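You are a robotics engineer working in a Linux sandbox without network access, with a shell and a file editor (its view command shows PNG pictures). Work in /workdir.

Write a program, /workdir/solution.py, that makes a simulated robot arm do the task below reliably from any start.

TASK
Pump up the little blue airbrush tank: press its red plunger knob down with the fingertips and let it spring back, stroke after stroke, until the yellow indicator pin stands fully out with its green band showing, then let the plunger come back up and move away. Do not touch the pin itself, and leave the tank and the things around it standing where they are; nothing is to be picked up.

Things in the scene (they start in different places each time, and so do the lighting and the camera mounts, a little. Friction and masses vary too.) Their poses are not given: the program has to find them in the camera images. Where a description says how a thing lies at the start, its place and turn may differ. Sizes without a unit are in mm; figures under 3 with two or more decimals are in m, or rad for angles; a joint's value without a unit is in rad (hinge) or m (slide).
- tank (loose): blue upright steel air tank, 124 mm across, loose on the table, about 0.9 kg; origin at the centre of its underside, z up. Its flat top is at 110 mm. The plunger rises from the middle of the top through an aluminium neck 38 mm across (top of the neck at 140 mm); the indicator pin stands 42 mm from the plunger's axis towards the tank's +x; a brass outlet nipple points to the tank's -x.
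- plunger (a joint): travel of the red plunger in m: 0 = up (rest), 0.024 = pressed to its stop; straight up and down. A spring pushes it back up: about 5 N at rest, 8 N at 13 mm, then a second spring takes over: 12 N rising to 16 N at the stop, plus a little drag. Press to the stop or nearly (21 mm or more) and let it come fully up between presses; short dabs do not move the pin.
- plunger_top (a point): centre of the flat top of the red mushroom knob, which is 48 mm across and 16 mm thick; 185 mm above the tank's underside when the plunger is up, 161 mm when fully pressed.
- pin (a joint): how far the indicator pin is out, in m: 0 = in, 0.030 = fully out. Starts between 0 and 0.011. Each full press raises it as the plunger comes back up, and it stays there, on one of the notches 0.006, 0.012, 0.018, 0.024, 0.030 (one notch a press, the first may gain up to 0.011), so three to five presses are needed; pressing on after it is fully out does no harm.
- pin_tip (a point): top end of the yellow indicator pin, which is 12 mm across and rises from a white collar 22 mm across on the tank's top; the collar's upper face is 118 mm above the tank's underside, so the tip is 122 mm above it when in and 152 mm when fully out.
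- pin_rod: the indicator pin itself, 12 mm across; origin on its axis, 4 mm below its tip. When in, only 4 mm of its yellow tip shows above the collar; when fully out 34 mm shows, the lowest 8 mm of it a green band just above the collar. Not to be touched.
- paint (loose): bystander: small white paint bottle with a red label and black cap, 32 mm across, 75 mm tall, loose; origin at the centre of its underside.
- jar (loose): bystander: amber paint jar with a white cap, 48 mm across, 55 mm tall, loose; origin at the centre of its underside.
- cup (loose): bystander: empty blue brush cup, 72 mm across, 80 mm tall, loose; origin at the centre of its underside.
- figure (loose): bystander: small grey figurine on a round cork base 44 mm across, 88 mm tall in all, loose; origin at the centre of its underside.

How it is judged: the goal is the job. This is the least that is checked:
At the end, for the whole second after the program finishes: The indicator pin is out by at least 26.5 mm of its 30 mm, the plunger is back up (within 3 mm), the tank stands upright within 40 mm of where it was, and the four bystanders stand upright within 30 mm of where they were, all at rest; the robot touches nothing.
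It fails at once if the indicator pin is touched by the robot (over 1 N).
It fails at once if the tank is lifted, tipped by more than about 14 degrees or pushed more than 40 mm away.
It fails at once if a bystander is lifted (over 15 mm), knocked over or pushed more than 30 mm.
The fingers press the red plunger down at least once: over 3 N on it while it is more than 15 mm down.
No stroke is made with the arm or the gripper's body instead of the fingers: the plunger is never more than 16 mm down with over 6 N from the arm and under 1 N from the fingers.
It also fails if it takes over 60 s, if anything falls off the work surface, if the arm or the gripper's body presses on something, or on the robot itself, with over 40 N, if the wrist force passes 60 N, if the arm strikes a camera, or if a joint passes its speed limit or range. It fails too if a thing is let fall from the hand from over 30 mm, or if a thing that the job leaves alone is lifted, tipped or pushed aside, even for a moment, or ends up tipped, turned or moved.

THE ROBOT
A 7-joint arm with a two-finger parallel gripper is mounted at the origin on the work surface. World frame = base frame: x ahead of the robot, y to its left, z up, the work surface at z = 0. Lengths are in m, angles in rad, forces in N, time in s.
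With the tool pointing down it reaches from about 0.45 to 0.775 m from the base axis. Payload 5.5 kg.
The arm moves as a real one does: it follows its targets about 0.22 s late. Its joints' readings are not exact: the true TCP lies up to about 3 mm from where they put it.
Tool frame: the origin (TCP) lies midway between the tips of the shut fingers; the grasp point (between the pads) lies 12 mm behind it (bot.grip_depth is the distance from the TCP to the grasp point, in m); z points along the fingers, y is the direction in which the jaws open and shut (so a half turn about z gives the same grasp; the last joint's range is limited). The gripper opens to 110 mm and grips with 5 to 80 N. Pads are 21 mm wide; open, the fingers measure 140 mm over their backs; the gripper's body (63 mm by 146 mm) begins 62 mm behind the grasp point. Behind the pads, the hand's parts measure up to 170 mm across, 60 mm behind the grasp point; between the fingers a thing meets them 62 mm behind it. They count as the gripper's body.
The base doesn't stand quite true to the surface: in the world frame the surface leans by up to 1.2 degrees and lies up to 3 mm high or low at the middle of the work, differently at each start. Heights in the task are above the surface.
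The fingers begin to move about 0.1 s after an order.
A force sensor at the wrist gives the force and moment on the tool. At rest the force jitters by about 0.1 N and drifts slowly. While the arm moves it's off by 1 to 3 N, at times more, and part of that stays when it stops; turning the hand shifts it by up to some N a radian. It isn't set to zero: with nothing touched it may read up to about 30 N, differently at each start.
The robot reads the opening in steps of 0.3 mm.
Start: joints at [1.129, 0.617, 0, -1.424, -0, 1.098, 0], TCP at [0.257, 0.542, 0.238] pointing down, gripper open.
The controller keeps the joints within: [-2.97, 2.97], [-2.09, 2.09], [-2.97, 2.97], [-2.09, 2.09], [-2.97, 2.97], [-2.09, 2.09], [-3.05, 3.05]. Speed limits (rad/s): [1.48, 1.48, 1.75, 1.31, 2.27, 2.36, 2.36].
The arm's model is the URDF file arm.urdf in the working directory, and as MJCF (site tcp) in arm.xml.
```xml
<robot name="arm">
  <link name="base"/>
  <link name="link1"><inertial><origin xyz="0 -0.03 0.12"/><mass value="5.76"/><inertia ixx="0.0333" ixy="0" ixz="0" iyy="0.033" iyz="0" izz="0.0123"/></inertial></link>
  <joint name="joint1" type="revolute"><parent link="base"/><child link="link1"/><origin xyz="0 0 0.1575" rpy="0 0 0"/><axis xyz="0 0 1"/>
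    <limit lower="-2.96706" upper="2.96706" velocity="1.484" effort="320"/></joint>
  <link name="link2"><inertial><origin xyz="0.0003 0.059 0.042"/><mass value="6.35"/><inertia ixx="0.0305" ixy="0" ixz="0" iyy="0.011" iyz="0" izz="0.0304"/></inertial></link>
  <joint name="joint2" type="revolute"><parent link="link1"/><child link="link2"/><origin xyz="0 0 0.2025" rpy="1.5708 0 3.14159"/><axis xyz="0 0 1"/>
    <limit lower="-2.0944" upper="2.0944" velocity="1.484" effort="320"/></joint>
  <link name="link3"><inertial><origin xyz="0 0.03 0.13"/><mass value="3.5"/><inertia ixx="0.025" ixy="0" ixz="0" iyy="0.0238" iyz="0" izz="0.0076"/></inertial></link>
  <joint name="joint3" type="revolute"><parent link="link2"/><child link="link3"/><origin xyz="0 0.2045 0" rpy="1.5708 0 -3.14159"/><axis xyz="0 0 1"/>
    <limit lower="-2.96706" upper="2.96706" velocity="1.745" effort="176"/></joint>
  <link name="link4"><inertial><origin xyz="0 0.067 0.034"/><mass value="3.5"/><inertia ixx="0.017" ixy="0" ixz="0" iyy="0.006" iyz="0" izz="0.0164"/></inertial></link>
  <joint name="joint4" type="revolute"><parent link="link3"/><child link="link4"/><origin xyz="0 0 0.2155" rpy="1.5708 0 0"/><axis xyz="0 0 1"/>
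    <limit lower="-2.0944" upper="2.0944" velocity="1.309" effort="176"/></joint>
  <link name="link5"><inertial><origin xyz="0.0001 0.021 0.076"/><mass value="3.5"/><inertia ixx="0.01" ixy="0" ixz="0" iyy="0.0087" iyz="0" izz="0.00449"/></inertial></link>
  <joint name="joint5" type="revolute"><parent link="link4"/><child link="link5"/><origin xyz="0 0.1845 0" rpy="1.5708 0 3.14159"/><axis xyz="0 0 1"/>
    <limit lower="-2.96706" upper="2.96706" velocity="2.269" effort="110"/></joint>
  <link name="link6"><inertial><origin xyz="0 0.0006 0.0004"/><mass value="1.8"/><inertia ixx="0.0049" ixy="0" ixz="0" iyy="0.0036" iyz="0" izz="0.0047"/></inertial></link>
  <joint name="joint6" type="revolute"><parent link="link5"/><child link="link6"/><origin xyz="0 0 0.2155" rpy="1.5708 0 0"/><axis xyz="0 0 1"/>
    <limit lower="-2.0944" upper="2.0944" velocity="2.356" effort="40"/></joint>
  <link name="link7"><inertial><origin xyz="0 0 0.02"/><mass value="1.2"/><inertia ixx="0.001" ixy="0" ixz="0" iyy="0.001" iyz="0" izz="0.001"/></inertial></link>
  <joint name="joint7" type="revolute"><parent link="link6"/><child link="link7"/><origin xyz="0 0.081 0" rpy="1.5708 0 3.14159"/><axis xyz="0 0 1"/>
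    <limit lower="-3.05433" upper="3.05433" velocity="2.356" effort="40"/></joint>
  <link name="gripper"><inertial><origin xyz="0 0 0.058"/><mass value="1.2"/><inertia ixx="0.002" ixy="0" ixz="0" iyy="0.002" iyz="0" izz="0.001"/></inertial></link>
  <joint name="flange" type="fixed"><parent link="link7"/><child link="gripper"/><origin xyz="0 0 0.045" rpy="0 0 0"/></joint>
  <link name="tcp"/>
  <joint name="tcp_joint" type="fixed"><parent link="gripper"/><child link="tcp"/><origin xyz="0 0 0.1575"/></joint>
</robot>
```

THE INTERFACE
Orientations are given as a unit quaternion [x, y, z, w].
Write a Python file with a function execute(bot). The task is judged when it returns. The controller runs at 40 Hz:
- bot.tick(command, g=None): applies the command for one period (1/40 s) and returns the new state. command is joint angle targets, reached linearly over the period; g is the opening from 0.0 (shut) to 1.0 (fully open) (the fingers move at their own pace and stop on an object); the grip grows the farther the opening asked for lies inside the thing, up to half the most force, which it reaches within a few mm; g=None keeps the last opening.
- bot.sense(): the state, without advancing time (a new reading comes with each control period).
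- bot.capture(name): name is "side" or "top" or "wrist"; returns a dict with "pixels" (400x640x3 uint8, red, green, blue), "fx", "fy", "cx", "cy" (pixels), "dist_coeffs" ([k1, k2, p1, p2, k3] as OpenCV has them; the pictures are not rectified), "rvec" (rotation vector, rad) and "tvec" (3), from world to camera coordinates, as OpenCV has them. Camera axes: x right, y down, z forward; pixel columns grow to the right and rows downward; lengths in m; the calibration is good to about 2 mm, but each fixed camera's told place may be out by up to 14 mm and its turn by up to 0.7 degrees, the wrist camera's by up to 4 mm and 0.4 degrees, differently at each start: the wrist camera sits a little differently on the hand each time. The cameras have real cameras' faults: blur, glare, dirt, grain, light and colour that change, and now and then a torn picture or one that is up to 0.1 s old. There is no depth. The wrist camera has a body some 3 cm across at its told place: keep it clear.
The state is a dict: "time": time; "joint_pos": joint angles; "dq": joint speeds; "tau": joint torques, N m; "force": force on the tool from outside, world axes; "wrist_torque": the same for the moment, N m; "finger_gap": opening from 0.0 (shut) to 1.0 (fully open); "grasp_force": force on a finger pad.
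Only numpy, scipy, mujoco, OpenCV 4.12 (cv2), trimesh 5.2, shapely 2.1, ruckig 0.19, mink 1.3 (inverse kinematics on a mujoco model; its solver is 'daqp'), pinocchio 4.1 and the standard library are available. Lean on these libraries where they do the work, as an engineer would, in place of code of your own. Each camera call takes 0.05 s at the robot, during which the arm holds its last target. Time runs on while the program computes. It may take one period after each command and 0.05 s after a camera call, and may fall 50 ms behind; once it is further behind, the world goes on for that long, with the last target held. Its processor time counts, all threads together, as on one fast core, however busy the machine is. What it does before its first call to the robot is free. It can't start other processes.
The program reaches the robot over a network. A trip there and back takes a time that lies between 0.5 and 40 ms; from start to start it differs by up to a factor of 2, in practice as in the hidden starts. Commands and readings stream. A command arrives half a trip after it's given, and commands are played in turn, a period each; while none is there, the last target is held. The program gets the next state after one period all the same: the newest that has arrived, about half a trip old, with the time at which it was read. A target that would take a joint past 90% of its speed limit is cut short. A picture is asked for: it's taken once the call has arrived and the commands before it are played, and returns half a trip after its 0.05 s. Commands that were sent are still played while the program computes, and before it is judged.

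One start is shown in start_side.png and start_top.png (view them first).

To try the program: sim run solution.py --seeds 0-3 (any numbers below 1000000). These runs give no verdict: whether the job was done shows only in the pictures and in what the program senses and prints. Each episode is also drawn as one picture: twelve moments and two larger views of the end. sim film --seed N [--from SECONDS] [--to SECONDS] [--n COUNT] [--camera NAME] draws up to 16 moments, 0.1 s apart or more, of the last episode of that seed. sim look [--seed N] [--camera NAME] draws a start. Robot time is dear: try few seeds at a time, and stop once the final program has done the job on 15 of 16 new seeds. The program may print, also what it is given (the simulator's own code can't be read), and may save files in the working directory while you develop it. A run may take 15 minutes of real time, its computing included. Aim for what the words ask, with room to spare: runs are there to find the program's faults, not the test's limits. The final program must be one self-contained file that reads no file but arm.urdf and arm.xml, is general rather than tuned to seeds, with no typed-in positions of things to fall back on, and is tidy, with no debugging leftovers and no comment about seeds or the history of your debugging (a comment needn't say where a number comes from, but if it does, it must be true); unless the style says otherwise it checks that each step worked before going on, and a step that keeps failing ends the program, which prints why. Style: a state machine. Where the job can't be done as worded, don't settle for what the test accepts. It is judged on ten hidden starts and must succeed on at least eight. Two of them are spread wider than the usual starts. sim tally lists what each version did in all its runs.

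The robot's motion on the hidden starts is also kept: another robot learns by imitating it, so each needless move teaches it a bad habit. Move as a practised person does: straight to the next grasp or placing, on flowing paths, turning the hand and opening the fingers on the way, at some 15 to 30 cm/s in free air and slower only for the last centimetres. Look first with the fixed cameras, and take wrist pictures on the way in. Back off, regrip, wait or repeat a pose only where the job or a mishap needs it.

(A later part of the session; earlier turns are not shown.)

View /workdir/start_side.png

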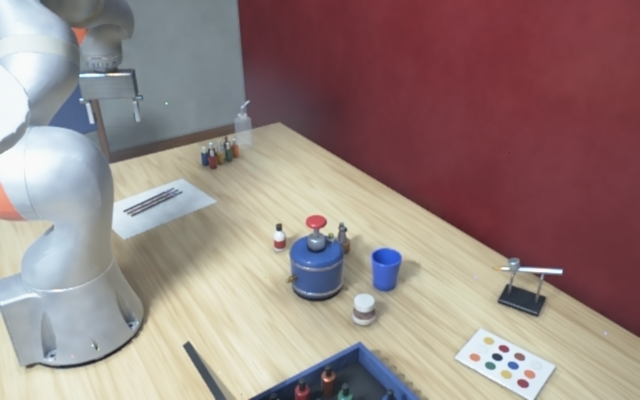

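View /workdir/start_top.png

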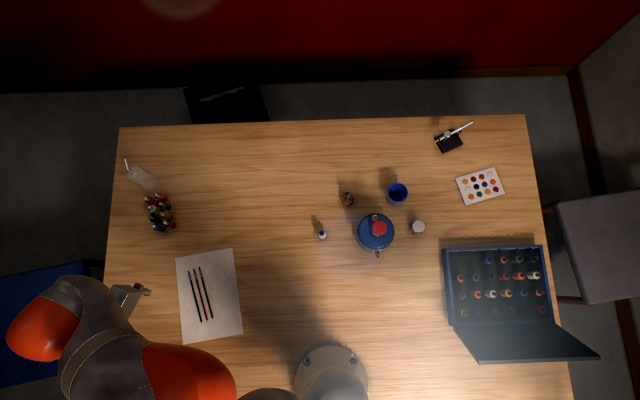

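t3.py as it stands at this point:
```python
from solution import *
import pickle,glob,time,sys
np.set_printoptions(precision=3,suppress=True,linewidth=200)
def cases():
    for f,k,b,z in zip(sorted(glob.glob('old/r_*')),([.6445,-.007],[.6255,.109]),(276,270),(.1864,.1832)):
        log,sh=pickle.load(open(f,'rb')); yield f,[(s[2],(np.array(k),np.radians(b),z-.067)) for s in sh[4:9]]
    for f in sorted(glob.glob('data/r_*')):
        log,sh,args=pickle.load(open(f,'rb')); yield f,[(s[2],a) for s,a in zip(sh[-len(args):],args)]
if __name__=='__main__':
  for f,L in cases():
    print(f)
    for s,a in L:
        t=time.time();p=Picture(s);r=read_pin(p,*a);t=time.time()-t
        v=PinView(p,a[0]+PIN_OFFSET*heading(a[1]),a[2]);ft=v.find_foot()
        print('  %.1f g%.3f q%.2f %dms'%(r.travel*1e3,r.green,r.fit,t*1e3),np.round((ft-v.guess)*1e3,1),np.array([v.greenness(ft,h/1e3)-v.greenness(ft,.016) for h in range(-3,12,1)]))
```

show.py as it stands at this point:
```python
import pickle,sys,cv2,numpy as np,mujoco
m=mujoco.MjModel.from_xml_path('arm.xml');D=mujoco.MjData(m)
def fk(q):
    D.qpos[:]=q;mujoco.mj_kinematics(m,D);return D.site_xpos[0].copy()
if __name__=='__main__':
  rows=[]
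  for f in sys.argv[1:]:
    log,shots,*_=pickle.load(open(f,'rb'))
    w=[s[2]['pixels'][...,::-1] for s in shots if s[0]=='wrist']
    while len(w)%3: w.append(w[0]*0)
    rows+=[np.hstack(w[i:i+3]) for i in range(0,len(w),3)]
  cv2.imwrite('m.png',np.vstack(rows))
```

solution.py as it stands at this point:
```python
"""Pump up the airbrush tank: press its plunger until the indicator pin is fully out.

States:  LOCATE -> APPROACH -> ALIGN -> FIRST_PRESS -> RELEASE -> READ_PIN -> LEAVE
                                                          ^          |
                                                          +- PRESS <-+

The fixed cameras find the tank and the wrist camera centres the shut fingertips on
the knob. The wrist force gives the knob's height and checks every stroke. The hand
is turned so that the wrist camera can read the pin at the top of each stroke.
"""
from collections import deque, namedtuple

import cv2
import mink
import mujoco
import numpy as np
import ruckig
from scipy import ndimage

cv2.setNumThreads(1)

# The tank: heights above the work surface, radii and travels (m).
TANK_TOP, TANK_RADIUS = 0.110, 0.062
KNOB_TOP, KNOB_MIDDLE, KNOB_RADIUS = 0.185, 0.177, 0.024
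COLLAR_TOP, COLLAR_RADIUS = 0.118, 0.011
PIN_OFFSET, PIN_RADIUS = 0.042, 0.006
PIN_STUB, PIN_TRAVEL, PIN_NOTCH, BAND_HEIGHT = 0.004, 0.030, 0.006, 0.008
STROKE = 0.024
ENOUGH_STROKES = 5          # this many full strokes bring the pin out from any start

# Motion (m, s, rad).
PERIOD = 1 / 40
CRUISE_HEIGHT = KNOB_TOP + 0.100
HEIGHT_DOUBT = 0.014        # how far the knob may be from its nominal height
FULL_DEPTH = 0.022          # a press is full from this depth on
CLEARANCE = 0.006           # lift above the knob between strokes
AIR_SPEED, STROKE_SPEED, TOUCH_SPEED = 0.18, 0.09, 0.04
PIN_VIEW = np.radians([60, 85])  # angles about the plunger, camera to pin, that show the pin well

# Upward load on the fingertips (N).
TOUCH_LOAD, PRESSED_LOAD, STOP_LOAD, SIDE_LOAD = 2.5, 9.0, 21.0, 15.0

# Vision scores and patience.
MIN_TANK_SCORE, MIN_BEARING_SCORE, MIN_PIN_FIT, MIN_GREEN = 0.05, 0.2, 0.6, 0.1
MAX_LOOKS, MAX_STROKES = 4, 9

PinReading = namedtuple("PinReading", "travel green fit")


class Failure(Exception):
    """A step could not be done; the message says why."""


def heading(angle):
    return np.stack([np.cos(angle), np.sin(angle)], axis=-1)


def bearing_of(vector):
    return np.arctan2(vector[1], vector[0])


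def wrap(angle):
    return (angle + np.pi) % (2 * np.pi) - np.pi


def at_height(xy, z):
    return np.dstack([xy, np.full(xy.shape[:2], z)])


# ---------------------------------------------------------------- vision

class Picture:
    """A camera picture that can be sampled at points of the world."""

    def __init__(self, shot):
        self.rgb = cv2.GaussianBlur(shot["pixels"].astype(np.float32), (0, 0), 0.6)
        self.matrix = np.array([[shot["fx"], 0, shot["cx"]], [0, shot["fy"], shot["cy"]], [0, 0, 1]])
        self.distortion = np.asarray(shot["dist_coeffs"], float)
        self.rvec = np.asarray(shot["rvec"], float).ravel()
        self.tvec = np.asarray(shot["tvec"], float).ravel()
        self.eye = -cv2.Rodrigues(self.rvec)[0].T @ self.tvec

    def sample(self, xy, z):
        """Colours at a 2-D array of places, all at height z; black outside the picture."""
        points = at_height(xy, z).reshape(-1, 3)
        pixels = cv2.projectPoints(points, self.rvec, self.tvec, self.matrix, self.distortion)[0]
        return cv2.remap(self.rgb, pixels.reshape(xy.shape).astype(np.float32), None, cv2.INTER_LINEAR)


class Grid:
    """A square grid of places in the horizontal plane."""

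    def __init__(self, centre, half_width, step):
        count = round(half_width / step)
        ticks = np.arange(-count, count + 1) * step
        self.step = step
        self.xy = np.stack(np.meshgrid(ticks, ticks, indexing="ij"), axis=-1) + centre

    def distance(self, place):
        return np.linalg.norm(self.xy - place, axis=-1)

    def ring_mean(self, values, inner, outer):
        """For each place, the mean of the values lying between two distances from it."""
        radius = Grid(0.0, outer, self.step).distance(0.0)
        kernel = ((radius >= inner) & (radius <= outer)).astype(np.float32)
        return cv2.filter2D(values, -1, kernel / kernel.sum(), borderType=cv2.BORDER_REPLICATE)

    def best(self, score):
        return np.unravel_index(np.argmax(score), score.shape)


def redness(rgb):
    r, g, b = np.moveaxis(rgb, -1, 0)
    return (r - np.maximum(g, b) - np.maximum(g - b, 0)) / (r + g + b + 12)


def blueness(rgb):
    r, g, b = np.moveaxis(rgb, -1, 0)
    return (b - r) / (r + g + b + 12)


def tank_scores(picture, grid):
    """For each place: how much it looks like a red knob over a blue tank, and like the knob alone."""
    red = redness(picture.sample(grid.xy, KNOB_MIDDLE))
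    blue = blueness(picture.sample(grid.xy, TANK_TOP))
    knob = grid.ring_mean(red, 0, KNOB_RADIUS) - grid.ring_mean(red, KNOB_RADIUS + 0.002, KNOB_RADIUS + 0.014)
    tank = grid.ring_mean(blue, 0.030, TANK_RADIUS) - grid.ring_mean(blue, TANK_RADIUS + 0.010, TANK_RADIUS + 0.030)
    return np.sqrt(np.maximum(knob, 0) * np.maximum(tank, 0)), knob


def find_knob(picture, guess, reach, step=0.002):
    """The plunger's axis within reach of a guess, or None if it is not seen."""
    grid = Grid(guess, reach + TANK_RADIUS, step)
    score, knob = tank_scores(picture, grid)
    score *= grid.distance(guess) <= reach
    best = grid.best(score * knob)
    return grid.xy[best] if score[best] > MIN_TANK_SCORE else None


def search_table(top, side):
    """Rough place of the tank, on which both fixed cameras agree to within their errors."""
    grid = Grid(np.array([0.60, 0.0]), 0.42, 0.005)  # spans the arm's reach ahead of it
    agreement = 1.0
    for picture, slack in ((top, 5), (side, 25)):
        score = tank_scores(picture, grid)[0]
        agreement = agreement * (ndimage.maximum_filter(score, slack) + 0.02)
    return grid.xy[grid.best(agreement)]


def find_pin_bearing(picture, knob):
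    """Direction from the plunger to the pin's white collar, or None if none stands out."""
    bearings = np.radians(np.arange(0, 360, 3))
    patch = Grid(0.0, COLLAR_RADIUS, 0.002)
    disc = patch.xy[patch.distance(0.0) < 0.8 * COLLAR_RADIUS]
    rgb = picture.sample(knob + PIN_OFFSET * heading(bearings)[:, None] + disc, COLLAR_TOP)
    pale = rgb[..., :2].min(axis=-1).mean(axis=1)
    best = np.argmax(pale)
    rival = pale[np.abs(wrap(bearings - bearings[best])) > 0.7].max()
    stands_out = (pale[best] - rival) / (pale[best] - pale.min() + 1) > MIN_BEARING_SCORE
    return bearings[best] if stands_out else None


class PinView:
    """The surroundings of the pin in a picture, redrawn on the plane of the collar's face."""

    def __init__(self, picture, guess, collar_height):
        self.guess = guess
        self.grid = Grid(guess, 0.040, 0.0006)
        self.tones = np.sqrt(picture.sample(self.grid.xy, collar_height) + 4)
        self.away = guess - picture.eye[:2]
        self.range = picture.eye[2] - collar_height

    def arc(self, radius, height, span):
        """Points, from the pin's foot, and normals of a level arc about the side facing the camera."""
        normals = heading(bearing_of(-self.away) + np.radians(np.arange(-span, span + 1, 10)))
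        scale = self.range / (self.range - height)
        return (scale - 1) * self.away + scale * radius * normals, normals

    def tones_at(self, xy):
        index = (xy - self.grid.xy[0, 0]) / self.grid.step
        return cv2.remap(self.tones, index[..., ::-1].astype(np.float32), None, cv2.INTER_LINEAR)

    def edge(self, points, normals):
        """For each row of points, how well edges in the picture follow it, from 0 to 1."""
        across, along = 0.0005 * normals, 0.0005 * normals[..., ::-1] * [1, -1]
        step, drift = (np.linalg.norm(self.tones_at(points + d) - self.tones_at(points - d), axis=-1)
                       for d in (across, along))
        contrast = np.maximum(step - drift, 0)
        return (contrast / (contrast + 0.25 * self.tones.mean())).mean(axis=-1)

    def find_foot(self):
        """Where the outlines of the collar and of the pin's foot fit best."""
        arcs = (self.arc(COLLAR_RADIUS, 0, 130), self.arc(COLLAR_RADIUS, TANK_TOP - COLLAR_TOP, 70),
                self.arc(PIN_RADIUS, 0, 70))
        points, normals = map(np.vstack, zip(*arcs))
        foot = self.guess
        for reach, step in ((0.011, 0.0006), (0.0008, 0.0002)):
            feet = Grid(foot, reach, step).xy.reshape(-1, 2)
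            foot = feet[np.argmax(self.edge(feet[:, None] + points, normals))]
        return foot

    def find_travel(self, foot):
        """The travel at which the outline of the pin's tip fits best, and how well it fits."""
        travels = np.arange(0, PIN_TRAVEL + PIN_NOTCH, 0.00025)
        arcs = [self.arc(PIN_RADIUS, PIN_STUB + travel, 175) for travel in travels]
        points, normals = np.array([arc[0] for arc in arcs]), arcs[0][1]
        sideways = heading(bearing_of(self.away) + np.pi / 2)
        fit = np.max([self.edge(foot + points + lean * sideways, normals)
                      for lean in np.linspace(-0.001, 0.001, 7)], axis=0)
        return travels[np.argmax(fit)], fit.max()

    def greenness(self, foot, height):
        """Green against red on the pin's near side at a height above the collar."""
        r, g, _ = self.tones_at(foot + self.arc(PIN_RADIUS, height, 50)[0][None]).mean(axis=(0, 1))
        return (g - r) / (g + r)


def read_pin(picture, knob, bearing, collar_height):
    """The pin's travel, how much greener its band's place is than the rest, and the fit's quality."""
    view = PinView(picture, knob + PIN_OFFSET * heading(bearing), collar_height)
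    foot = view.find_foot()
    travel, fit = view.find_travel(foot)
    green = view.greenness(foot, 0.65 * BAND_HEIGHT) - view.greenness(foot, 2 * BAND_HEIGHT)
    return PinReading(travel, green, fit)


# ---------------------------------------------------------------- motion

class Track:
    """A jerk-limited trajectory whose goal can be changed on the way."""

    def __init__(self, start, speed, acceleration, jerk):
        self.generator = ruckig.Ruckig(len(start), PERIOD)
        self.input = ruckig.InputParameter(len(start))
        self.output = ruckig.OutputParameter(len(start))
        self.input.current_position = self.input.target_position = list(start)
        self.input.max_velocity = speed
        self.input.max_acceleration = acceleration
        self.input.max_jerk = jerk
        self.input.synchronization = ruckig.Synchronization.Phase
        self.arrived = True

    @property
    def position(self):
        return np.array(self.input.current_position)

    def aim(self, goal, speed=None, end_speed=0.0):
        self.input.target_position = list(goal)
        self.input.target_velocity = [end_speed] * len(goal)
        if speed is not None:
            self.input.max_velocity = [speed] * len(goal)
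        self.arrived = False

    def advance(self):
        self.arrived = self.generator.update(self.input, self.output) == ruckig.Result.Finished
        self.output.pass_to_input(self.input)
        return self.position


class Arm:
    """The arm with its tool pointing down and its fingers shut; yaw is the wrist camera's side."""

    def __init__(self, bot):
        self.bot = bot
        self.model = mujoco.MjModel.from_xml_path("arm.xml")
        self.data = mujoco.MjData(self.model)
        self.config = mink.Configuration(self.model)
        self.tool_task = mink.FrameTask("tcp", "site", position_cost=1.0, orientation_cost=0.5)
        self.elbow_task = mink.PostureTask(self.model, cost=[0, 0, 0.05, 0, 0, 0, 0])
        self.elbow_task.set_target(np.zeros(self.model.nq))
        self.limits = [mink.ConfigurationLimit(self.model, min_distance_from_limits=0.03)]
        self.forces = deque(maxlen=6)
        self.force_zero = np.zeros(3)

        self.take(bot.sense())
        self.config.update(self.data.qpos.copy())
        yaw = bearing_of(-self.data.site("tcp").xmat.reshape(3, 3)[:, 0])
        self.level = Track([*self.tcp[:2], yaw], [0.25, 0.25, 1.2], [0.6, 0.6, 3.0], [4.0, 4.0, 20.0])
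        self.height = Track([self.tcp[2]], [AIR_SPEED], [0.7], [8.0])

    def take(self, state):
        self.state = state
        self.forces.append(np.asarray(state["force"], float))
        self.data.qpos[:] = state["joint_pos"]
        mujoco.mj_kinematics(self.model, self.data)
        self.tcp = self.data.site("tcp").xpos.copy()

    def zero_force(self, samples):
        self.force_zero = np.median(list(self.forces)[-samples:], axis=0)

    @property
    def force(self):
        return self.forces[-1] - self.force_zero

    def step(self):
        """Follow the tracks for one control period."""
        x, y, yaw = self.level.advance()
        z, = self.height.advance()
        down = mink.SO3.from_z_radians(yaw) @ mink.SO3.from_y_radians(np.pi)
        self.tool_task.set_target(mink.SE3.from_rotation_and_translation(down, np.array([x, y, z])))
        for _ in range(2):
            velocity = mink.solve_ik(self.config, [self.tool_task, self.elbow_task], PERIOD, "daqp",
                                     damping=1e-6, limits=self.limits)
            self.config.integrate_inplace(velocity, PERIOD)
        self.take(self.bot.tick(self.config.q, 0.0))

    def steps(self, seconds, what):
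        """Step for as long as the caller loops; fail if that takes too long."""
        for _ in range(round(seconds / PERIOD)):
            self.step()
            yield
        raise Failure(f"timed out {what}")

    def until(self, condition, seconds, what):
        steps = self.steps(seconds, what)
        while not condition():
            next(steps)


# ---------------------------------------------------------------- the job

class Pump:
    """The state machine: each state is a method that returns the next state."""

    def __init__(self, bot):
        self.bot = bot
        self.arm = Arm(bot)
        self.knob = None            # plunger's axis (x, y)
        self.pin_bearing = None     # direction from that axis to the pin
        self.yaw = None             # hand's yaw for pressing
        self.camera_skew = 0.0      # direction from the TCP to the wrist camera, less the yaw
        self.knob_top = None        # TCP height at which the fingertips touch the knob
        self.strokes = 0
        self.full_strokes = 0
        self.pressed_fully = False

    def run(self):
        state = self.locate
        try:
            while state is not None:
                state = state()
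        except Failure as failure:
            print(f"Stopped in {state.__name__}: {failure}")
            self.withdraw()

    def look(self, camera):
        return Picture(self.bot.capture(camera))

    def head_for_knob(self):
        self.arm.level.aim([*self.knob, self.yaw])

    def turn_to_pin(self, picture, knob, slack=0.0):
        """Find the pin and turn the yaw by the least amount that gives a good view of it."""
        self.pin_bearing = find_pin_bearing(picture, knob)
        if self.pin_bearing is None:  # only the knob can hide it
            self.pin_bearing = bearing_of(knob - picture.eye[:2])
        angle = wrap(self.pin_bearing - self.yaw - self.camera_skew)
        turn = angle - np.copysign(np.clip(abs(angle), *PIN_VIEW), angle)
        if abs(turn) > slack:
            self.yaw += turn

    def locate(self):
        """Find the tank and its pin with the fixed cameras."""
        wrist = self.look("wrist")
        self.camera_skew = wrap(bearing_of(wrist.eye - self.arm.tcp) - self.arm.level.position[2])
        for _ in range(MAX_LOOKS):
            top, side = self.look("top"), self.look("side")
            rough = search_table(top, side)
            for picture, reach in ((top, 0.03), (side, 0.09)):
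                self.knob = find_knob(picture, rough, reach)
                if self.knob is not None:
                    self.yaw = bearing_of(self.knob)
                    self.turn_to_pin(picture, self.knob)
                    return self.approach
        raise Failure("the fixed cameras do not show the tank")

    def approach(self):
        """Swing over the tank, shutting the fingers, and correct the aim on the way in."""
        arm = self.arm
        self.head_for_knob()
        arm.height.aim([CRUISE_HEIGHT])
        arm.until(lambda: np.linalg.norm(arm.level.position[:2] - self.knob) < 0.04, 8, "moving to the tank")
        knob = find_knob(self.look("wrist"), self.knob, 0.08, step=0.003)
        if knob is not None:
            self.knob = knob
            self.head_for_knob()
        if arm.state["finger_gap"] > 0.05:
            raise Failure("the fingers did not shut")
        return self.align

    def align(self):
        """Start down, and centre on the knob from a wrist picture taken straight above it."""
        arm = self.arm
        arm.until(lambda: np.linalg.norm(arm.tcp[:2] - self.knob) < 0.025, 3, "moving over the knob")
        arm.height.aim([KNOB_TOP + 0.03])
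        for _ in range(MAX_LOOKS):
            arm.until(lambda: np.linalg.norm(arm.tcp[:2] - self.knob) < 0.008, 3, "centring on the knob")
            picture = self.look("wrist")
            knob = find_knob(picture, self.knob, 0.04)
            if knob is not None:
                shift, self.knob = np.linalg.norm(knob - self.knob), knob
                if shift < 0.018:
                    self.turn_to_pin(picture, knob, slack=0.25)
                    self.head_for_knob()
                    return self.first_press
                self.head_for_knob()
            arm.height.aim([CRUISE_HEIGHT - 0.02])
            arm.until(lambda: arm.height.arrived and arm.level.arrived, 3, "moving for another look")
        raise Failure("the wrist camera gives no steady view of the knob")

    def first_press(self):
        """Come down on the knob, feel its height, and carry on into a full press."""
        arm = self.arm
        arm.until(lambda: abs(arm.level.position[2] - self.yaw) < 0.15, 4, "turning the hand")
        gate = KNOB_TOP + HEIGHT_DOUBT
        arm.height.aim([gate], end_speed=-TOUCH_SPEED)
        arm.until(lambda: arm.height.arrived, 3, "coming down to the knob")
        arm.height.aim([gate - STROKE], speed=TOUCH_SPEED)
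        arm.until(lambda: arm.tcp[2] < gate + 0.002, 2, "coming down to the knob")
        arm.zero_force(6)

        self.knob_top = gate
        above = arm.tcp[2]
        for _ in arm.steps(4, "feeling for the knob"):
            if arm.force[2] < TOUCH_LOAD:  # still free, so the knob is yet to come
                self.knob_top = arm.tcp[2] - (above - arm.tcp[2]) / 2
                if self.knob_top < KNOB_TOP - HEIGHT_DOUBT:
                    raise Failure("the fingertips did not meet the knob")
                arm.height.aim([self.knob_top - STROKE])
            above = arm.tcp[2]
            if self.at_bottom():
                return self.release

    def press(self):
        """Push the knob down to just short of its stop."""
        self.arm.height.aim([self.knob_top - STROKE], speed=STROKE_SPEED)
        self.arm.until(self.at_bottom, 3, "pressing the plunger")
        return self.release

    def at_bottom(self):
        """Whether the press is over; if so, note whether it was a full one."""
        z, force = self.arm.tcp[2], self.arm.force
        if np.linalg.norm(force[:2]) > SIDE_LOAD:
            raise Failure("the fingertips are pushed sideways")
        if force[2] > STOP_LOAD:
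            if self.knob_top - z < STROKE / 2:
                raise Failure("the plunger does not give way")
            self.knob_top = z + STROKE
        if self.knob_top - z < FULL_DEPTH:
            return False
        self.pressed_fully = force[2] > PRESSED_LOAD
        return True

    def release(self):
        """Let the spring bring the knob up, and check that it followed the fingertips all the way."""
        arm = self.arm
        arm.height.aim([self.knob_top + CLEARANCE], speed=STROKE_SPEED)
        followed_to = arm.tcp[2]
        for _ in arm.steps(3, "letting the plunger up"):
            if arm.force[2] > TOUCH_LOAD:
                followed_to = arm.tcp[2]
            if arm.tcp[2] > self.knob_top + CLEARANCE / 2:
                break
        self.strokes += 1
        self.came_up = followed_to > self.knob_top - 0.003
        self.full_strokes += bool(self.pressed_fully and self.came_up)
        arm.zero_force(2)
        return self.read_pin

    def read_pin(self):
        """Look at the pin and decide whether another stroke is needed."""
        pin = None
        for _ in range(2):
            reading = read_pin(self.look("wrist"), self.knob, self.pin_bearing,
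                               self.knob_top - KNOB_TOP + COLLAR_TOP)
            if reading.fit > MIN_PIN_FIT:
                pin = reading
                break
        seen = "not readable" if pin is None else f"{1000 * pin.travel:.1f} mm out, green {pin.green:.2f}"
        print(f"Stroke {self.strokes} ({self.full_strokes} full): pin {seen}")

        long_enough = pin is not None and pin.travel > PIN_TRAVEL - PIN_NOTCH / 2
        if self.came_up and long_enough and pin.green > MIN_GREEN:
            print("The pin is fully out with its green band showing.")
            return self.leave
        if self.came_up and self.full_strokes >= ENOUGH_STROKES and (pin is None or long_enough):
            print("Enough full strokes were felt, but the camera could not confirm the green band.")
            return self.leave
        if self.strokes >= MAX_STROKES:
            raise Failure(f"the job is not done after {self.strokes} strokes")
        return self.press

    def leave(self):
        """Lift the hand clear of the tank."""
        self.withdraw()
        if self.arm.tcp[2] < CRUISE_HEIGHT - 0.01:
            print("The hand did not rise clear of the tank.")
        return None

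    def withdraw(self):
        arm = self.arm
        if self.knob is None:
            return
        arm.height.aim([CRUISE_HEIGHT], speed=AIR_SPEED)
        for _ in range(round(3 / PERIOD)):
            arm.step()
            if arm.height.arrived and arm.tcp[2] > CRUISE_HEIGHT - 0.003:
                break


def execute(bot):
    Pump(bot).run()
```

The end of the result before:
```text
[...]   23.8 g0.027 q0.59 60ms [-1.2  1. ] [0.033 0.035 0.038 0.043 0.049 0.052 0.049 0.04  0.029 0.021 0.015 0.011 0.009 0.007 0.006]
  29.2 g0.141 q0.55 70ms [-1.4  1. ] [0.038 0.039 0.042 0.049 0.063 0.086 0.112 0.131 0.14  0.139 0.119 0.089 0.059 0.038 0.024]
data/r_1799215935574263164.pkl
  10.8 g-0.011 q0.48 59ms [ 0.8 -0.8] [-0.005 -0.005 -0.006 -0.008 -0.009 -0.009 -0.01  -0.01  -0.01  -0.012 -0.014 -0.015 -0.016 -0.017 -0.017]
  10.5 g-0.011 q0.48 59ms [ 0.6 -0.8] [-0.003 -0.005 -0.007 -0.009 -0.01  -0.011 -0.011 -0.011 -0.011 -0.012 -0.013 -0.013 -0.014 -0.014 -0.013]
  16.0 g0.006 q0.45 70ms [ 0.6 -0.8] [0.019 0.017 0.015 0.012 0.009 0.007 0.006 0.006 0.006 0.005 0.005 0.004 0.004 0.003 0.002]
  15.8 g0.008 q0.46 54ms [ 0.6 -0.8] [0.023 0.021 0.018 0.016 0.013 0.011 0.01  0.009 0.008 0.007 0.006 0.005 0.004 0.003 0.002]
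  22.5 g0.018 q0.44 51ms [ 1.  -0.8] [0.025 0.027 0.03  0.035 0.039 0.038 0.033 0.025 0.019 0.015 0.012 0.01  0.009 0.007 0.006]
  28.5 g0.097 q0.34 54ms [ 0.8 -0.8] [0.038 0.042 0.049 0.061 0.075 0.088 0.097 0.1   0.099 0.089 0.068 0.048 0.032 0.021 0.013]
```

```bash
cd /workdir; cat > t4.py <<'E'
from t3 import *
ims=[]
for f,L in cases():
  for s,a in (L[0],L[-1]):
    p=Picture(s);v=PinView(p,a[0]+PIN_OFFSET*heading(a[1]),a[2]);ft=v.find_foot();tr,q=v.find_travel(ft)
    e=v.away/np.linalg.norm(v.away);n=np.array([e[1],-e[0]]);st=.00012
    J,I=np.meshgrid(np.arange(300)-150,np.arange(360)-140)
    im=p.sample(ft+st*(I[...,None]*e+J[...,None]*n),a[2])[...,::-1]; im=np.ascontiguousarray((np.clip(im/np.percentile(im,99),0,1)**.7*255).astype('uint8'))
    for arc in (v.arc(COLLAR_RADIUS,0,130),v.arc(COLLAR_RADIUS,-.008,70),v.arc(PIN_RADIUS,0,70),v.arc(PIN_RADIUS,tr+PIN_STUB,175)):
        for P in arc[0]: cv2.circle(im,(int(P@n/st+150),int(P@e/st+140)),1,(0,0,255),-1)
    cv2.putText(im,'%.1f'%(tr*1e3),(3,16),0,.55,(0,0,255),2); ims.append(im)
ims+=[ims[0]*0]*(-len(ims)%6)
cv2.imwrite('m.png',np.vstack([np.hstack(ims[i:i+6]) for i in range(0,len(ims),6)]))
E
python3 t4.py
```

View /workdir/m.png

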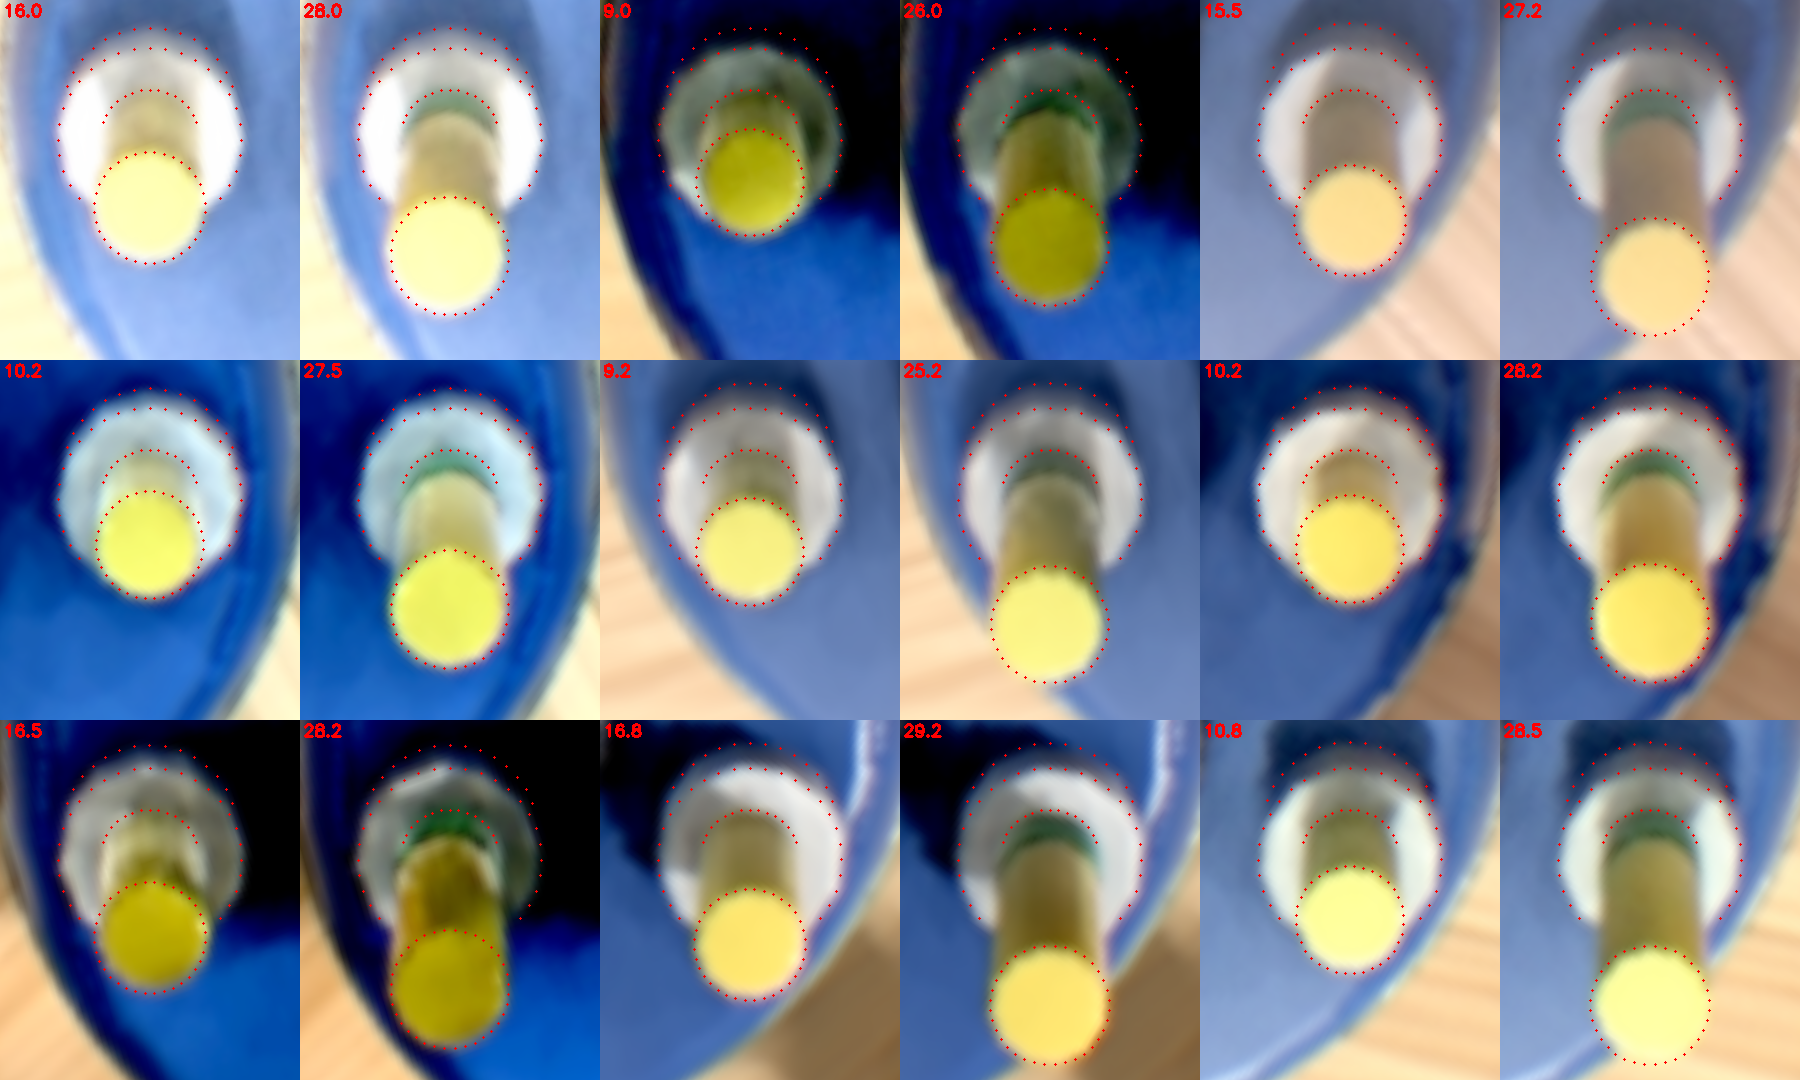

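```bash
cd /workdir; cat > t5.py <<'E'
from t3 import *
import solution as S
C=list(cases())
truth=[[18,24,30,30,30],[12,18,24,30,30],[18,24,30],[12,18,24,30],[12,18,24,30],[12,18,24,30],[18,24,30],[18,18,24,24,30],[12,12,18,18,24,30]]
for dr in (0,.0002,.0004,.0006):
 for wall in (.110,.113,.118):
  S.PIN_RADIUS=.006-dr;S.COLLAR_RADIUS=.011-dr;S.TANK_TOP=wall
  R={}
  for (f,L),T in zip(C,truth):
    for (s,a),t in zip(L,T):
        r=read_pin(Picture(s),*a);R.setdefault(t,[]).append((r.travel*1e3,r.green,r.fit))
  print(dr,wall,*['%d: %.1f-%.1f'%(t,np.min(R[t],0)[0],np.max(R[t],0)[0]) for t in sorted(R)],'g24 %.3f g30 %.3f'%(np.max(R[24],0)[1],np.min(R[30],0)[1]),'q %.2f'%np.mean(sum(R.values(),[]),0)[2],sep=' | ')
E
OMP_NUM_THREADS=1 python3 t5.py
```

```text
0 | 0.11 | 12: 9.0-10.8 | 18: 14.2-17.0 | 24: 20.0-23.8 | 30: 25.0-29.2 | g24 0.037 g30 0.043 | q 0.52
0 | 0.113 | 12: 8.5-11.2 | 18: 14.2-17.5 | 24: 20.0-24.0 | 30: 25.0-29.5 | g24 0.039 g30 0.047 | q 0.51
0 | 0.118 | 12: 9.5-12.2 | 18: 14.5-17.5 | 24: 20.8-24.0 | 30: 26.0-29.5 | g24 0.041 g30 0.047 | q 0.51
0.0002 | 0.11 | 12: 9.0-11.5 | 18: 14.2-17.2 | 24: 18.2-24.0 | 30: 25.5-29.2 | g24 0.033 g30 0.043 | q 0.53
0.0002 | 0.113 | 12: 9.0-12.0 | 18: 14.2-17.8 | 24: 20.2-24.2 | 30: 25.0-29.5 | g24 0.040 g30 0.048 | q 0.53
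0.0002 | 0.118 | 12: 10.0-11.8 | 18: 15.0-17.8 | 24: 21.2-24.2 | 30: 26.5-29.8 | g24 0.044 g30 0.048 | q 0.53
0.0004 | 0.11 | 12: 10.0-11.8 | 18: 14.5-17.8 | 24: 19.0-24.2 | 30: 24.0-29.5 | g24 0.031 g30 0.022 | q 0.53
0.0004 | 0.113 | 12: 9.8-12.2 | 18: 14.2-18.0 | 24: 20.2-24.8 | 30: 25.8-29.8 | g24 0.039 g30 0.048 | q 0.53
0.0004 | 0.118 | 12: 10.5-12.5 | 18: 14.8-18.2 | 24: 21.2-24.5 | 30: 27.0-29.8 | g24 0.042 g30 0.048 | q 0.53
0.0006 | 0.11 | 12: 10.8-12.2 | 18: 14.5-18.0 | 24: 19.5-24.8 | 30: 24.0-29.8 | g24 0.032 g30 0.020 | q 0.51
0.0006 | 0.113 | 12: 10.2-12.8 | 18: 14.5-18.8 | 24: 21.0-24.8 | 30: 25.2-30.2 | g24 0.038 g30 0.050 | q 0.51
0.0006 | 0.118 | 12: 11.2-13.2 | 18: 14.8-18.8 | 24: 21.8-25.0 | 30: 27.0-30.5 | g24 0.046 g30 0.050 | q 0.51
```

```bash
cd /workdir; python3 - <<'E'
s=open('solution.py').read()
def rep(a,b):
    global s
    assert s.count(a)==1,a
    s=s.replace(a,b)
rep('''        arcs = (self.arc(COLLAR_RADIUS, 0, 130), self.arc(COLLAR_RADIUS, TANK_TOP - COLLAR_TOP, 70),
                self.arc(PIN_RADIUS, 0, 70))
        points, normals = map(np.vstack, zip(*arcs))
''','''        points, normals = map(np.vstack, zip(self.arc(COLLAR_RADIUS, 0, 130), self.arc(PIN_RADIUS, 0, 70)))
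''')
rep("scale * radius * normals","scale * (radius - self.INSET) * normals")
rep('''face."""

    def __init__(self, picture, guess''','''face."""

    INSET = 0.0004  # outlines show this far inside their nominal radius

    def __init__(self, picture, guess''')
rep('''# Vision scores and patience.
MIN_TANK_SCORE, MIN_BEARING_SCORE, MIN_PIN_FIT, MIN_GREEN = 0.05, 0.2, 0.6, 0.1
''','''# Vision scores and patience.
MIN_TANK_SCORE, MIN_BEARING_SCORE, MIN_PIN_FIT, MIN_GREEN = 0.05, 0.2, 0.27, 0.03
LAST_NOTCH_READING = 0.026  # parts readings of the last two notches; readings run about 1 mm low
''')
rep('''States:  LOCATE -> APPROACH -> ALIGN -> FIRST_PRESS -> RELEASE -> READ_PIN -> LEAVE
                                                          ^          |
                                                          +- PRESS <-+
''','''States:  LOCATE -> APPROACH -> ALIGN -> FEEL_AND_PRESS -> RELEASE -> CHECK_PIN -> LEAVE
While the pin is not out, CHECK_PIN leads through PRESS back to RELEASE; after a
stroke that did not work it leads through FEEL_AND_PRESS instead.
''')
rep("return self.first_press","return self.feel_and_press")
rep("def first_press","def feel_and_press")
rep('''            self.yaw += turn
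''','''            self.yaw = np.clip(self.yaw + turn, bearing_of(knob) - MAX_TWIST, bearing_of(knob) + MAX_TWIST)
''')
rep('''PIN_VIEW =''','''MAX_TWIST = 2.8             # keeps the last joint within its range
PIN_VIEW =''')
rep('''        self.pressed_fully = False

''','''        self.pressed_fully = False  # the last press went deep enough
        self.came_up = False        # the knob followed the fingertips up after it
        self.readings = []          # (full strokes so far, pin travel) for each clear look at the pin

''')
rep("        arm.height.aim([gate], end_speed","        arm.height.aim([gate], speed=AIR_SPEED, end_speed")
rep("return self.read_pin","return self.check_pin")
a=s.index("    def read_pin(self)");b=s.index("def execute")
s=s[:a]+'''    def look_at_pin(self):
        """A reading of the pin, or None if two pictures in a row give no clear one."""
        for _ in range(2):
            pin = read_pin(self.look("wrist"), self.knob, self.pin_bearing, self.knob_top - KNOB_TOP + COLLAR_TOP)
            if pin.fit > MIN_PIN_FIT:
                return pin
        return None

    def check_pin(self):
        """Look at the pin and decide whether another stroke is needed."""
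        pin = self.look_at_pin()
        worked = self.pressed_fully and self.came_up
        looks_short = looks_out = False
        if pin is None:
            print(f"Stroke {self.strokes} ({self.full_strokes} full): no clear view of the pin")
        else:
            print(f"Stroke {self.strokes} ({self.full_strokes} full): pin {1000 * pin.travel:.1f} mm out, "
                  f"green {pin.green:.2f}")
            looks_short = pin.travel < LAST_NOTCH_READING
            if looks_short and self.readings and pin.travel < self.readings[-1][1] + PIN_NOTCH / 3:
                worked = False
            self.readings.append((self.full_strokes, pin.travel))
            # The earlier readings, carried forward a notch a stroke, have to agree.
            expected = np.median([travel + (self.full_strokes - count) * PIN_NOTCH
                                  for count, travel in self.readings])
            looks_out = not looks_short and expected > LAST_NOTCH_READING and pin.green > MIN_GREEN

        if self.came_up and looks_out:
            print("The pin is fully out with its green band showing.")
            return self.leave
        if self.came_up and self.full_strokes >= ENOUGH_STROKES and not looks_short:
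            print("Enough full strokes were felt, but the camera could not confirm the green band.")
            return self.leave
        if self.strokes >= MAX_STROKES:
            raise Failure(f"after {self.strokes} strokes the pin is not seen fully out with the plunger up")
        return self.press if worked else self.feel_and_press

    def leave(self):
        """Lift the hand clear of the tank."""
        if not self.withdraw():
            raise Failure("the hand did not rise clear of the tank")
        return None

    def withdraw(self):
        """Rise straight to cruising height; whether the hand got there."""
        arm = self.arm
        arm.height.aim([CRUISE_HEIGHT], speed=AIR_SPEED)
        for _ in range(round(3 / PERIOD)):
            arm.step()
            if arm.height.arrived and arm.tcp[2] > CRUISE_HEIGHT - 0.003:
                return True
        return False


'''+s[b:]
rep('''            self.withdraw()

    def look(''','''            if self.knob is not None:
                self.withdraw()

    def look(''')
open('solution.py','w').write(s)
E
cat > t6.py <<'E'
from t3 import *
for f,L in cases():
    print(*['%.1f g%.3f q%.2f |'%(r.travel*1e3,r.green,r.fit) for r in [read_pin(Picture(s),*a) for s,a in L]])
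    s,a=L[-1]; print('    wrong',*['%.1f g%.3f q%.2f |'%(r.travel*1e3,r.green,r.fit) for r in [read_pin(Picture(s),a[0],a[1]+d,a[2]) for d in (.6,-.6,1.5,-1.5,3)]])
E
python3 t6.py
cat > tr.py <<'E'
from show import *
log,sh,_=pickle.load(open(sys.argv[1],'rb'))
print([(s[0],s[1]) for s in sh]); P=np.array([fk(s['joint_pos']) for c,s in log]);T=np.array([s['time'] for c,s in log])
for i in range(2,min(len(log),int(sys.argv[3])),int(sys.argv[2])):
    c,s=log[i]
    print(i,'%.3f'%T[i],np.round(fk(c)*1e3,1),np.round(P[i]*1e3,1),'v%.0f'%(1e3*np.linalg.norm(P[i]-P[i-2])/(T[i]-T[i-2]+1e-9)),np.round(s['force'][2],1),np.round(s['joint_pos'][6],2))
E
python3 tr.py data/r_1799215896496497138.pkl 3 290
```

```text
17.8 g0.009 q0.39 | 24.2 g0.011 q0.43 | 29.2 g0.062 q0.44 | 29.2 g0.068 q0.43 | 29.2 g0.066 q0.42 |
    wrong 17.5 g-0.011 q0.10 | 34.2 g0.003 q0.16 | 19.2 g-0.003 q0.08 | 0.0 g-0.019 q0.03 | 32.8 g-0.001 q0.16 |
10.0 g0.018 q0.59 | 14.8 g0.010 q0.58 | 20.8 g0.021 q0.61 | 27.0 g0.156 q0.58 | 26.2 g0.155 q0.59 |
    wrong 8.5 g0.208 q0.15 | 35.0 g0.058 q0.22 | 1.5 g0.013 q0.11 | 22.2 g0.015 q0.22 | 9.8 g0.028 q0.13 |
17.0 g0.010 q0.51 | 23.2 g0.021 q0.48 | 28.0 g0.082 q0.39 |
    wrong 24.8 g0.005 q0.15 | 18.8 g0.015 q0.28 | 0.0 g-0.009 q0.06 | 0.0 g-0.006 q0.06 | 35.8 g0.003 q0.13 |
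11.8 g0.010 q0.53 | 17.8 g0.011 q0.55 | 24.2 g0.034 q0.54 | 28.8 g0.123 q0.58 |
    wrong 35.8 g0.068 q0.19 | 35.8 g-0.027 q0.10 | 33.2 g-0.026 q0.08 | 23.5 g-0.020 q0.05 | 22.0 g-0.005 q0.27 |
10.8 g-0.001 q0.50 | 16.5 g0.003 q0.55 | 22.2 g0.013 q0.57 | 27.0 g0.048 q0.47 |
    wrong 23.0 g0.126 q0.24 | 8.0 g0.006 q0.10 | 18.2 g-0.009 q0.13 | 7.5 g-0.066 q0.04 | 35.2 g0.003 q0.13 |
12.2 g-0.012 q0.55 | 18.0 g0.016 q0.60 | 24.2 g0.032 q0.64 | 29.5 g0.110 q0.63 |
    wrong 31.5 g0.004 q0.20 | 35.8 g-0.037 q0.31 | 35.5 g-0.024 q0.15 | 0.0 g-0.027 q0.11 | 25.2 g0.008 q0.13 |
16.8 g0.015 q0.60 | 23.2 g0.048 q0.54 | 29.2 g0.212 q0.55 |
    wrong 35.8 g0.098 q0.29 | 30.8 g-0.207 q0.26 | 0.0 g0.077 q0.10 | 1.0 g-0.108 q0.07 | 0.0 g0.041 q0.18 |
18.0 g0.009 q0.57 | 17.8 g0.010 q0.57 | 24.2 g0.034 q0.60 | 24.2 g0.024 q0.59 | 29.8 g0.147 q0.57 |
    wrong 25.0 g0.024 q0.22 | 28.2 g-0.007 q0.15 | 2.0 g-0.033 q0.13 | 0.0 g0.086 q0.08 | 6.0 g0.016 q0.16 |
11.5 g-0.011 q0.51 | 11.5 g-0.011 q0.52 | 17.2 g0.007 q0.52 | 17.2 g0.008 q0.52 | 23.8 g0.020 q0.50 | 29.5 g0.103 q0.40 |
    wrong 18.0 g0.010 q0.18 | 13.2 g0.004 q0.11 | 35.8 g-0.042 q0.23 | 10.0 g0.009 q0.11 | 26.8 g-0.003 q0.11 |
[('wrist', 0), ('top', 0), ('side', 0), ('wrist', 81), ('wrist', 95), ('wrist', 199), ('wrist', 260), ('wrist', 321), ('wrist', 382)]
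2 0.242 [256.7 542.1 238.1] [256.6 542.4 237.5] v1 8.8 -0.0
5 0.317 [257.9 540.2 241.7] [256.7 542.3 237.6] v3 8.6 0.0
8 0.392 [260.9 535.1 249.2] [256.9 541.7 238.6] v20 7.9 0.0
11 0.467 [266.  526.7 260.1] [257.9 539.9 241.5] v53 8.1 0.0
14 0.542 [273.  514.8 271.2] [260.2 536.2 246.9] v102 7.3 0.0
17 0.617 [282.1 499.7 279.6] [264.2 529.8 254.5] v150 8.3 0.01
20 0.692 [292.7 481.9 284. ] [269.9 520.8 263.1] v189 9.9 0.01
23 0.767 [303.9 463.2 285. ] [277.5 508.7 270.8] v222 9.3 0.01
26 0.842 [315.1 444.5 285. ] [286.6 494.1 276.6] v245 8.8 0.02
29 0.917 [326.3 425.7 285. ] [296.6 477.8 280.3] v262 8.6 0.02
32 0.992 [337.5 407.  285. ] [307.2 460.5 282.4] v275 9.0 0.03
35 1.067 [348.7 388.2 285. ] [318.1 442.5 283.7] v282 9.1 0.03
38 1.142 [359.9 369.5 285. ] [329.2 424.2 284.4] v286 9.2 0.03
41 1.217 [371.1 350.7 285. ] [340.3 405.7 284.8] v288 8.2 0.03
44 1.292 [382.4 332.  285. ] [351.5 387.1 284.9] v289 9.3 0.03
47 1.367 [393.6 313.2 285. ] [362.6 368.4 285. ] v290 9.1 0.03
50 1.442 [404.8 294.5 285. ] [373.8 349.7 285.1] v291 8.5 0.03
53 1.517 [416.  275.7 285. ] [385.  331.  285.1] v290 9.3 0.03
56 1.592 [427.2 257.  285. ] [396.2 312.3 285.1] v291 8.9 0.03
59 1.667 [438.4 238.2 285. ] [407.3 293.6 285. ] v291 8.8 0.02
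62 1.742 [449.6 219.5 285. ] [418.5 275.  285.1] v290 8.4 0.02
65 1.817 [460.8 200.7 285. ] [429.7 256.3 285. ] v290 9.8 0.02
68 1.892 [472. 182. 285.] [440.8 237.6 285. ] v291 8.9 0.01
71 1.967 [483.2 163.2 285. ] [452.  218.9 285. ] v290 9.4 0.01
74 2.042 [494.4 144.5 285. ] [463.2 200.2 285. ] v289 8.1 0.01
77 2.117 [505.3 126.4 285. ] [474.4 181.5 285.1] v290 8.1 0.0
80 2.192 [514.7 110.6 285. ] [485.4 163.  285. ] v288 9.2 0.0
83 2.333 [521.9  98.  285. ] [503.1 132.6 285. ] v212 8.9 -0.0
86 2.408 [526.   88.9 285. ] [509.9 120.5 285. ] v183 8.6 -0.0
89 2.483 [527.4  83.1 285. ] [515.9 109.4 285. ] v165 8.8 -0.0
92 2.558 [527.9  80.6 284.4] [520.4  99.8 285. ] v135 8.5 -0.01
95 2.692 [528.3  81.5 280.8] [525.2  88.4 284.4] v86 8.7 -0.01
98 2.767 [528.4  84.7 273.3] [526.5  85.3 283.3] v44 9.5 -0.01
101 2.842 [528.3  88.5 261.9] [527.4  84.4 280.6] v43 9.8 -0.01
104 2.917 [528.2  91.2 248.5] [527.9  85.2 275.2] v81 9.7 -0.0
107 2.992 [528.2  91.6 235. ] [528.3  87.  267. ] v118 9.8 0.0
110 3.067 [528.1  90.7 221.7] [528.4  88.8 256.6] v143 9.5 0.01
113 3.142 [528.   90.  210.6] [528.5  89.8 245.1] v157 9.1 0.01
116 3.217 [528.   90.  203.4] [528.5  90.1 233.2] v158 8.5 0.02
119 3.292 [528.   90.  199.5] [528.4  90.1 222.4] v140 7.2 0.02
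122 3.367 [528.   90.  196.5] [528.3  90.1 213.8] v110 7.4 0.02
125 3.442 [528.   90.  193.5] [528.2  90.1 207.2] v84 8.1 0.02
128 3.517 [528.   90.  190.5] [528.1  90.1 202. ] v67 8.0 0.02
131 3.592 [528.   90.  187.5] [528.1  90.1 197.8] v55 9.0 0.02
134 3.667 [528.   90.  184.5] [528.1  90.  194.1] v48 9.1 0.02
137 3.742 [528.   90.  181.5] [528.1  90.  190.7] v44 9.1 0.02
140 3.817 [528.   90.  178.5] [528.1  90.  187.5] v42 8.6 0.02
143 3.892 [528.   90.  175.5] [528.   90.  184.4] v41 10.1 0.02
146 3.967 [528.   90.  172.5] [528.   90.  181.4] v40 14.0 0.02
149 4.042 [528.   90.  169.5] [528.   90.  178.4] v41 15.1 0.02
152 4.117 [528.   90.  166.5] [528.   90.  175.4] v40 15.2 0.02
155 4.192 [528.   90.  163.5] [528.   90.  172.4] v40 16.0 0.02
158 4.267 [528.   90.  160.7] [528.   90.  169.5] v39 20.4 0.02
161 4.342 [528.   90.  159.9] [528.   90.  166.6] v38 21.7 0.02
164 4.417 [528.   90.  159.9] [528.   90.1 164.1] v30 22.2 0.02
167 4.492 [528.   90.  159.9] [528.   90.  162.5] v20 23.1 0.02
170 4.567 [528.   90.  159.9] [528.   90.  161.6] v11 23.6 0.02
173 4.642 [528.   90.  161.2] [527.9  90.  160.9] v7 23.7 0.02
176 4.717 [528.  90. 166.] [527.9  90.  160.9] v2 22.8 0.02
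179 4.792 [528.   90.  172.6] [527.9  90.  162.2] v21 21.5 0.02
182 4.867 [528.   90.  179.4] [527.9  90.  165.2] v43 19.1 0.02
185 4.942 [528.   90.  185.7] [528.   90.  169.6] v62 17.2 0.02
188 5.017 [528.   90.  189.3] [528.   90.  174.9] v71 14.6 0.02
191 5.092 [528.   90.  189.9] [528.1  90.  180. ] v68 14.2 0.02
194 5.167 [528.   90.  189.9] [528.1  90.  184. ] v50 13.6 0.02
197 5.242 [528.   90.  189.9] [528.1  90.  186.4] v30 9.1 0.02
200 5.383 [528.   90.  189.7] [528.   90.  188.7] v15 8.6 0.02
203 5.458 [528.   90.  187.3] [528.   90.  189.1] v5 9.2 0.02
206 5.533 [528.   90.  181.6] [528.1  90.  188.9] v6 9.2 0.02
209 5.608 [528.   90.  174.8] [528.1  90.  187. ] v29 9.6 0.02
212 5.683 [528.   90.  168.1] [528.1  90.  183.4] v51 14.6 0.02
215 5.758 [528.   90.  162.4] [528.1  90.  178.7] v66 15.2 0.02
218 5.833 [528.  90. 160.] [528.   90.  173.3] v73 15.9 0.02
221 5.908 [528.   90.  159.9] [528.   90.  168.5] v60 21.3 0.02
224 5.983 [528.   90.  159.9] [528.   90.  165.1] v43 21.5 0.02
227 6.058 [528.   90.  159.9] [528.   90.  163.1] v25 22.9 0.02
230 6.133 [528.   90.  159.9] [528.   90.1 161.8] v15 23.5 0.02
233 6.208 [528.   90.  160.4] [527.9  90.1 161.1] v9 23.8 0.02
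236 6.283 [528.  90. 164.] [527.9  90.1 160.8] v3 22.9 0.02
239 6.358 [528.   90.  170.4] [528.   90.  161.6] v14 22.0 0.02
242 6.433 [528.   90.  177.1] [527.9  90.  164. ] v37 20.9 0.02
245 6.508 [528.   90.  183.8] [528.  90. 168.] v56 17.6 0.02
248 6.583 [528.   90.  188.6] [528.   90.  173.1] v68 14.7 0.02
251 6.658 [528.   90.  189.8] [528.   90.  178.4] v70 14.5 0.02
254 6.733 [528.   90.  189.9] [528.1  90.  182.8] v55 13.9 0.02
257 6.808 [528.   90.  189.9] [528.1  90.  185.7] v35 9.2 0.02
260 6.942 [528.   90.  189.8] [528.1  90.  188.3] v18 9.2 0.02
263 7.017 [528.   90.  188.5] [528.  90. 189.] v8 8.9 0.02
266 7.092 [528.   90.  183.7] [528.1  90.  189.1] v1 9.3 0.02
269 7.167 [528.   90.  177.1] [528.1  90.  187.8] v21 9.9 0.02
272 7.242 [528.   90.  170.3] [528.1  90.  184.8] v45 9.2 0.02
275 7.317 [528.  90. 164.] [528.1  89.9 180.4] v61 14.4 0.02
278 7.392 [528.   90.  160.4] [528.1  90.  175.1] v71 15.0 0.02
281 7.467 [528.   90.  159.9] [528.   90.  169.9] v67 21.6 0.02
284 7.542 [528.   90.  159.9] [528.   90.  166.2] v47 22.4 0.02
287 7.617 [528.   90.  159.9] [528.   90.  163.6] v30 22.6 0.02
```

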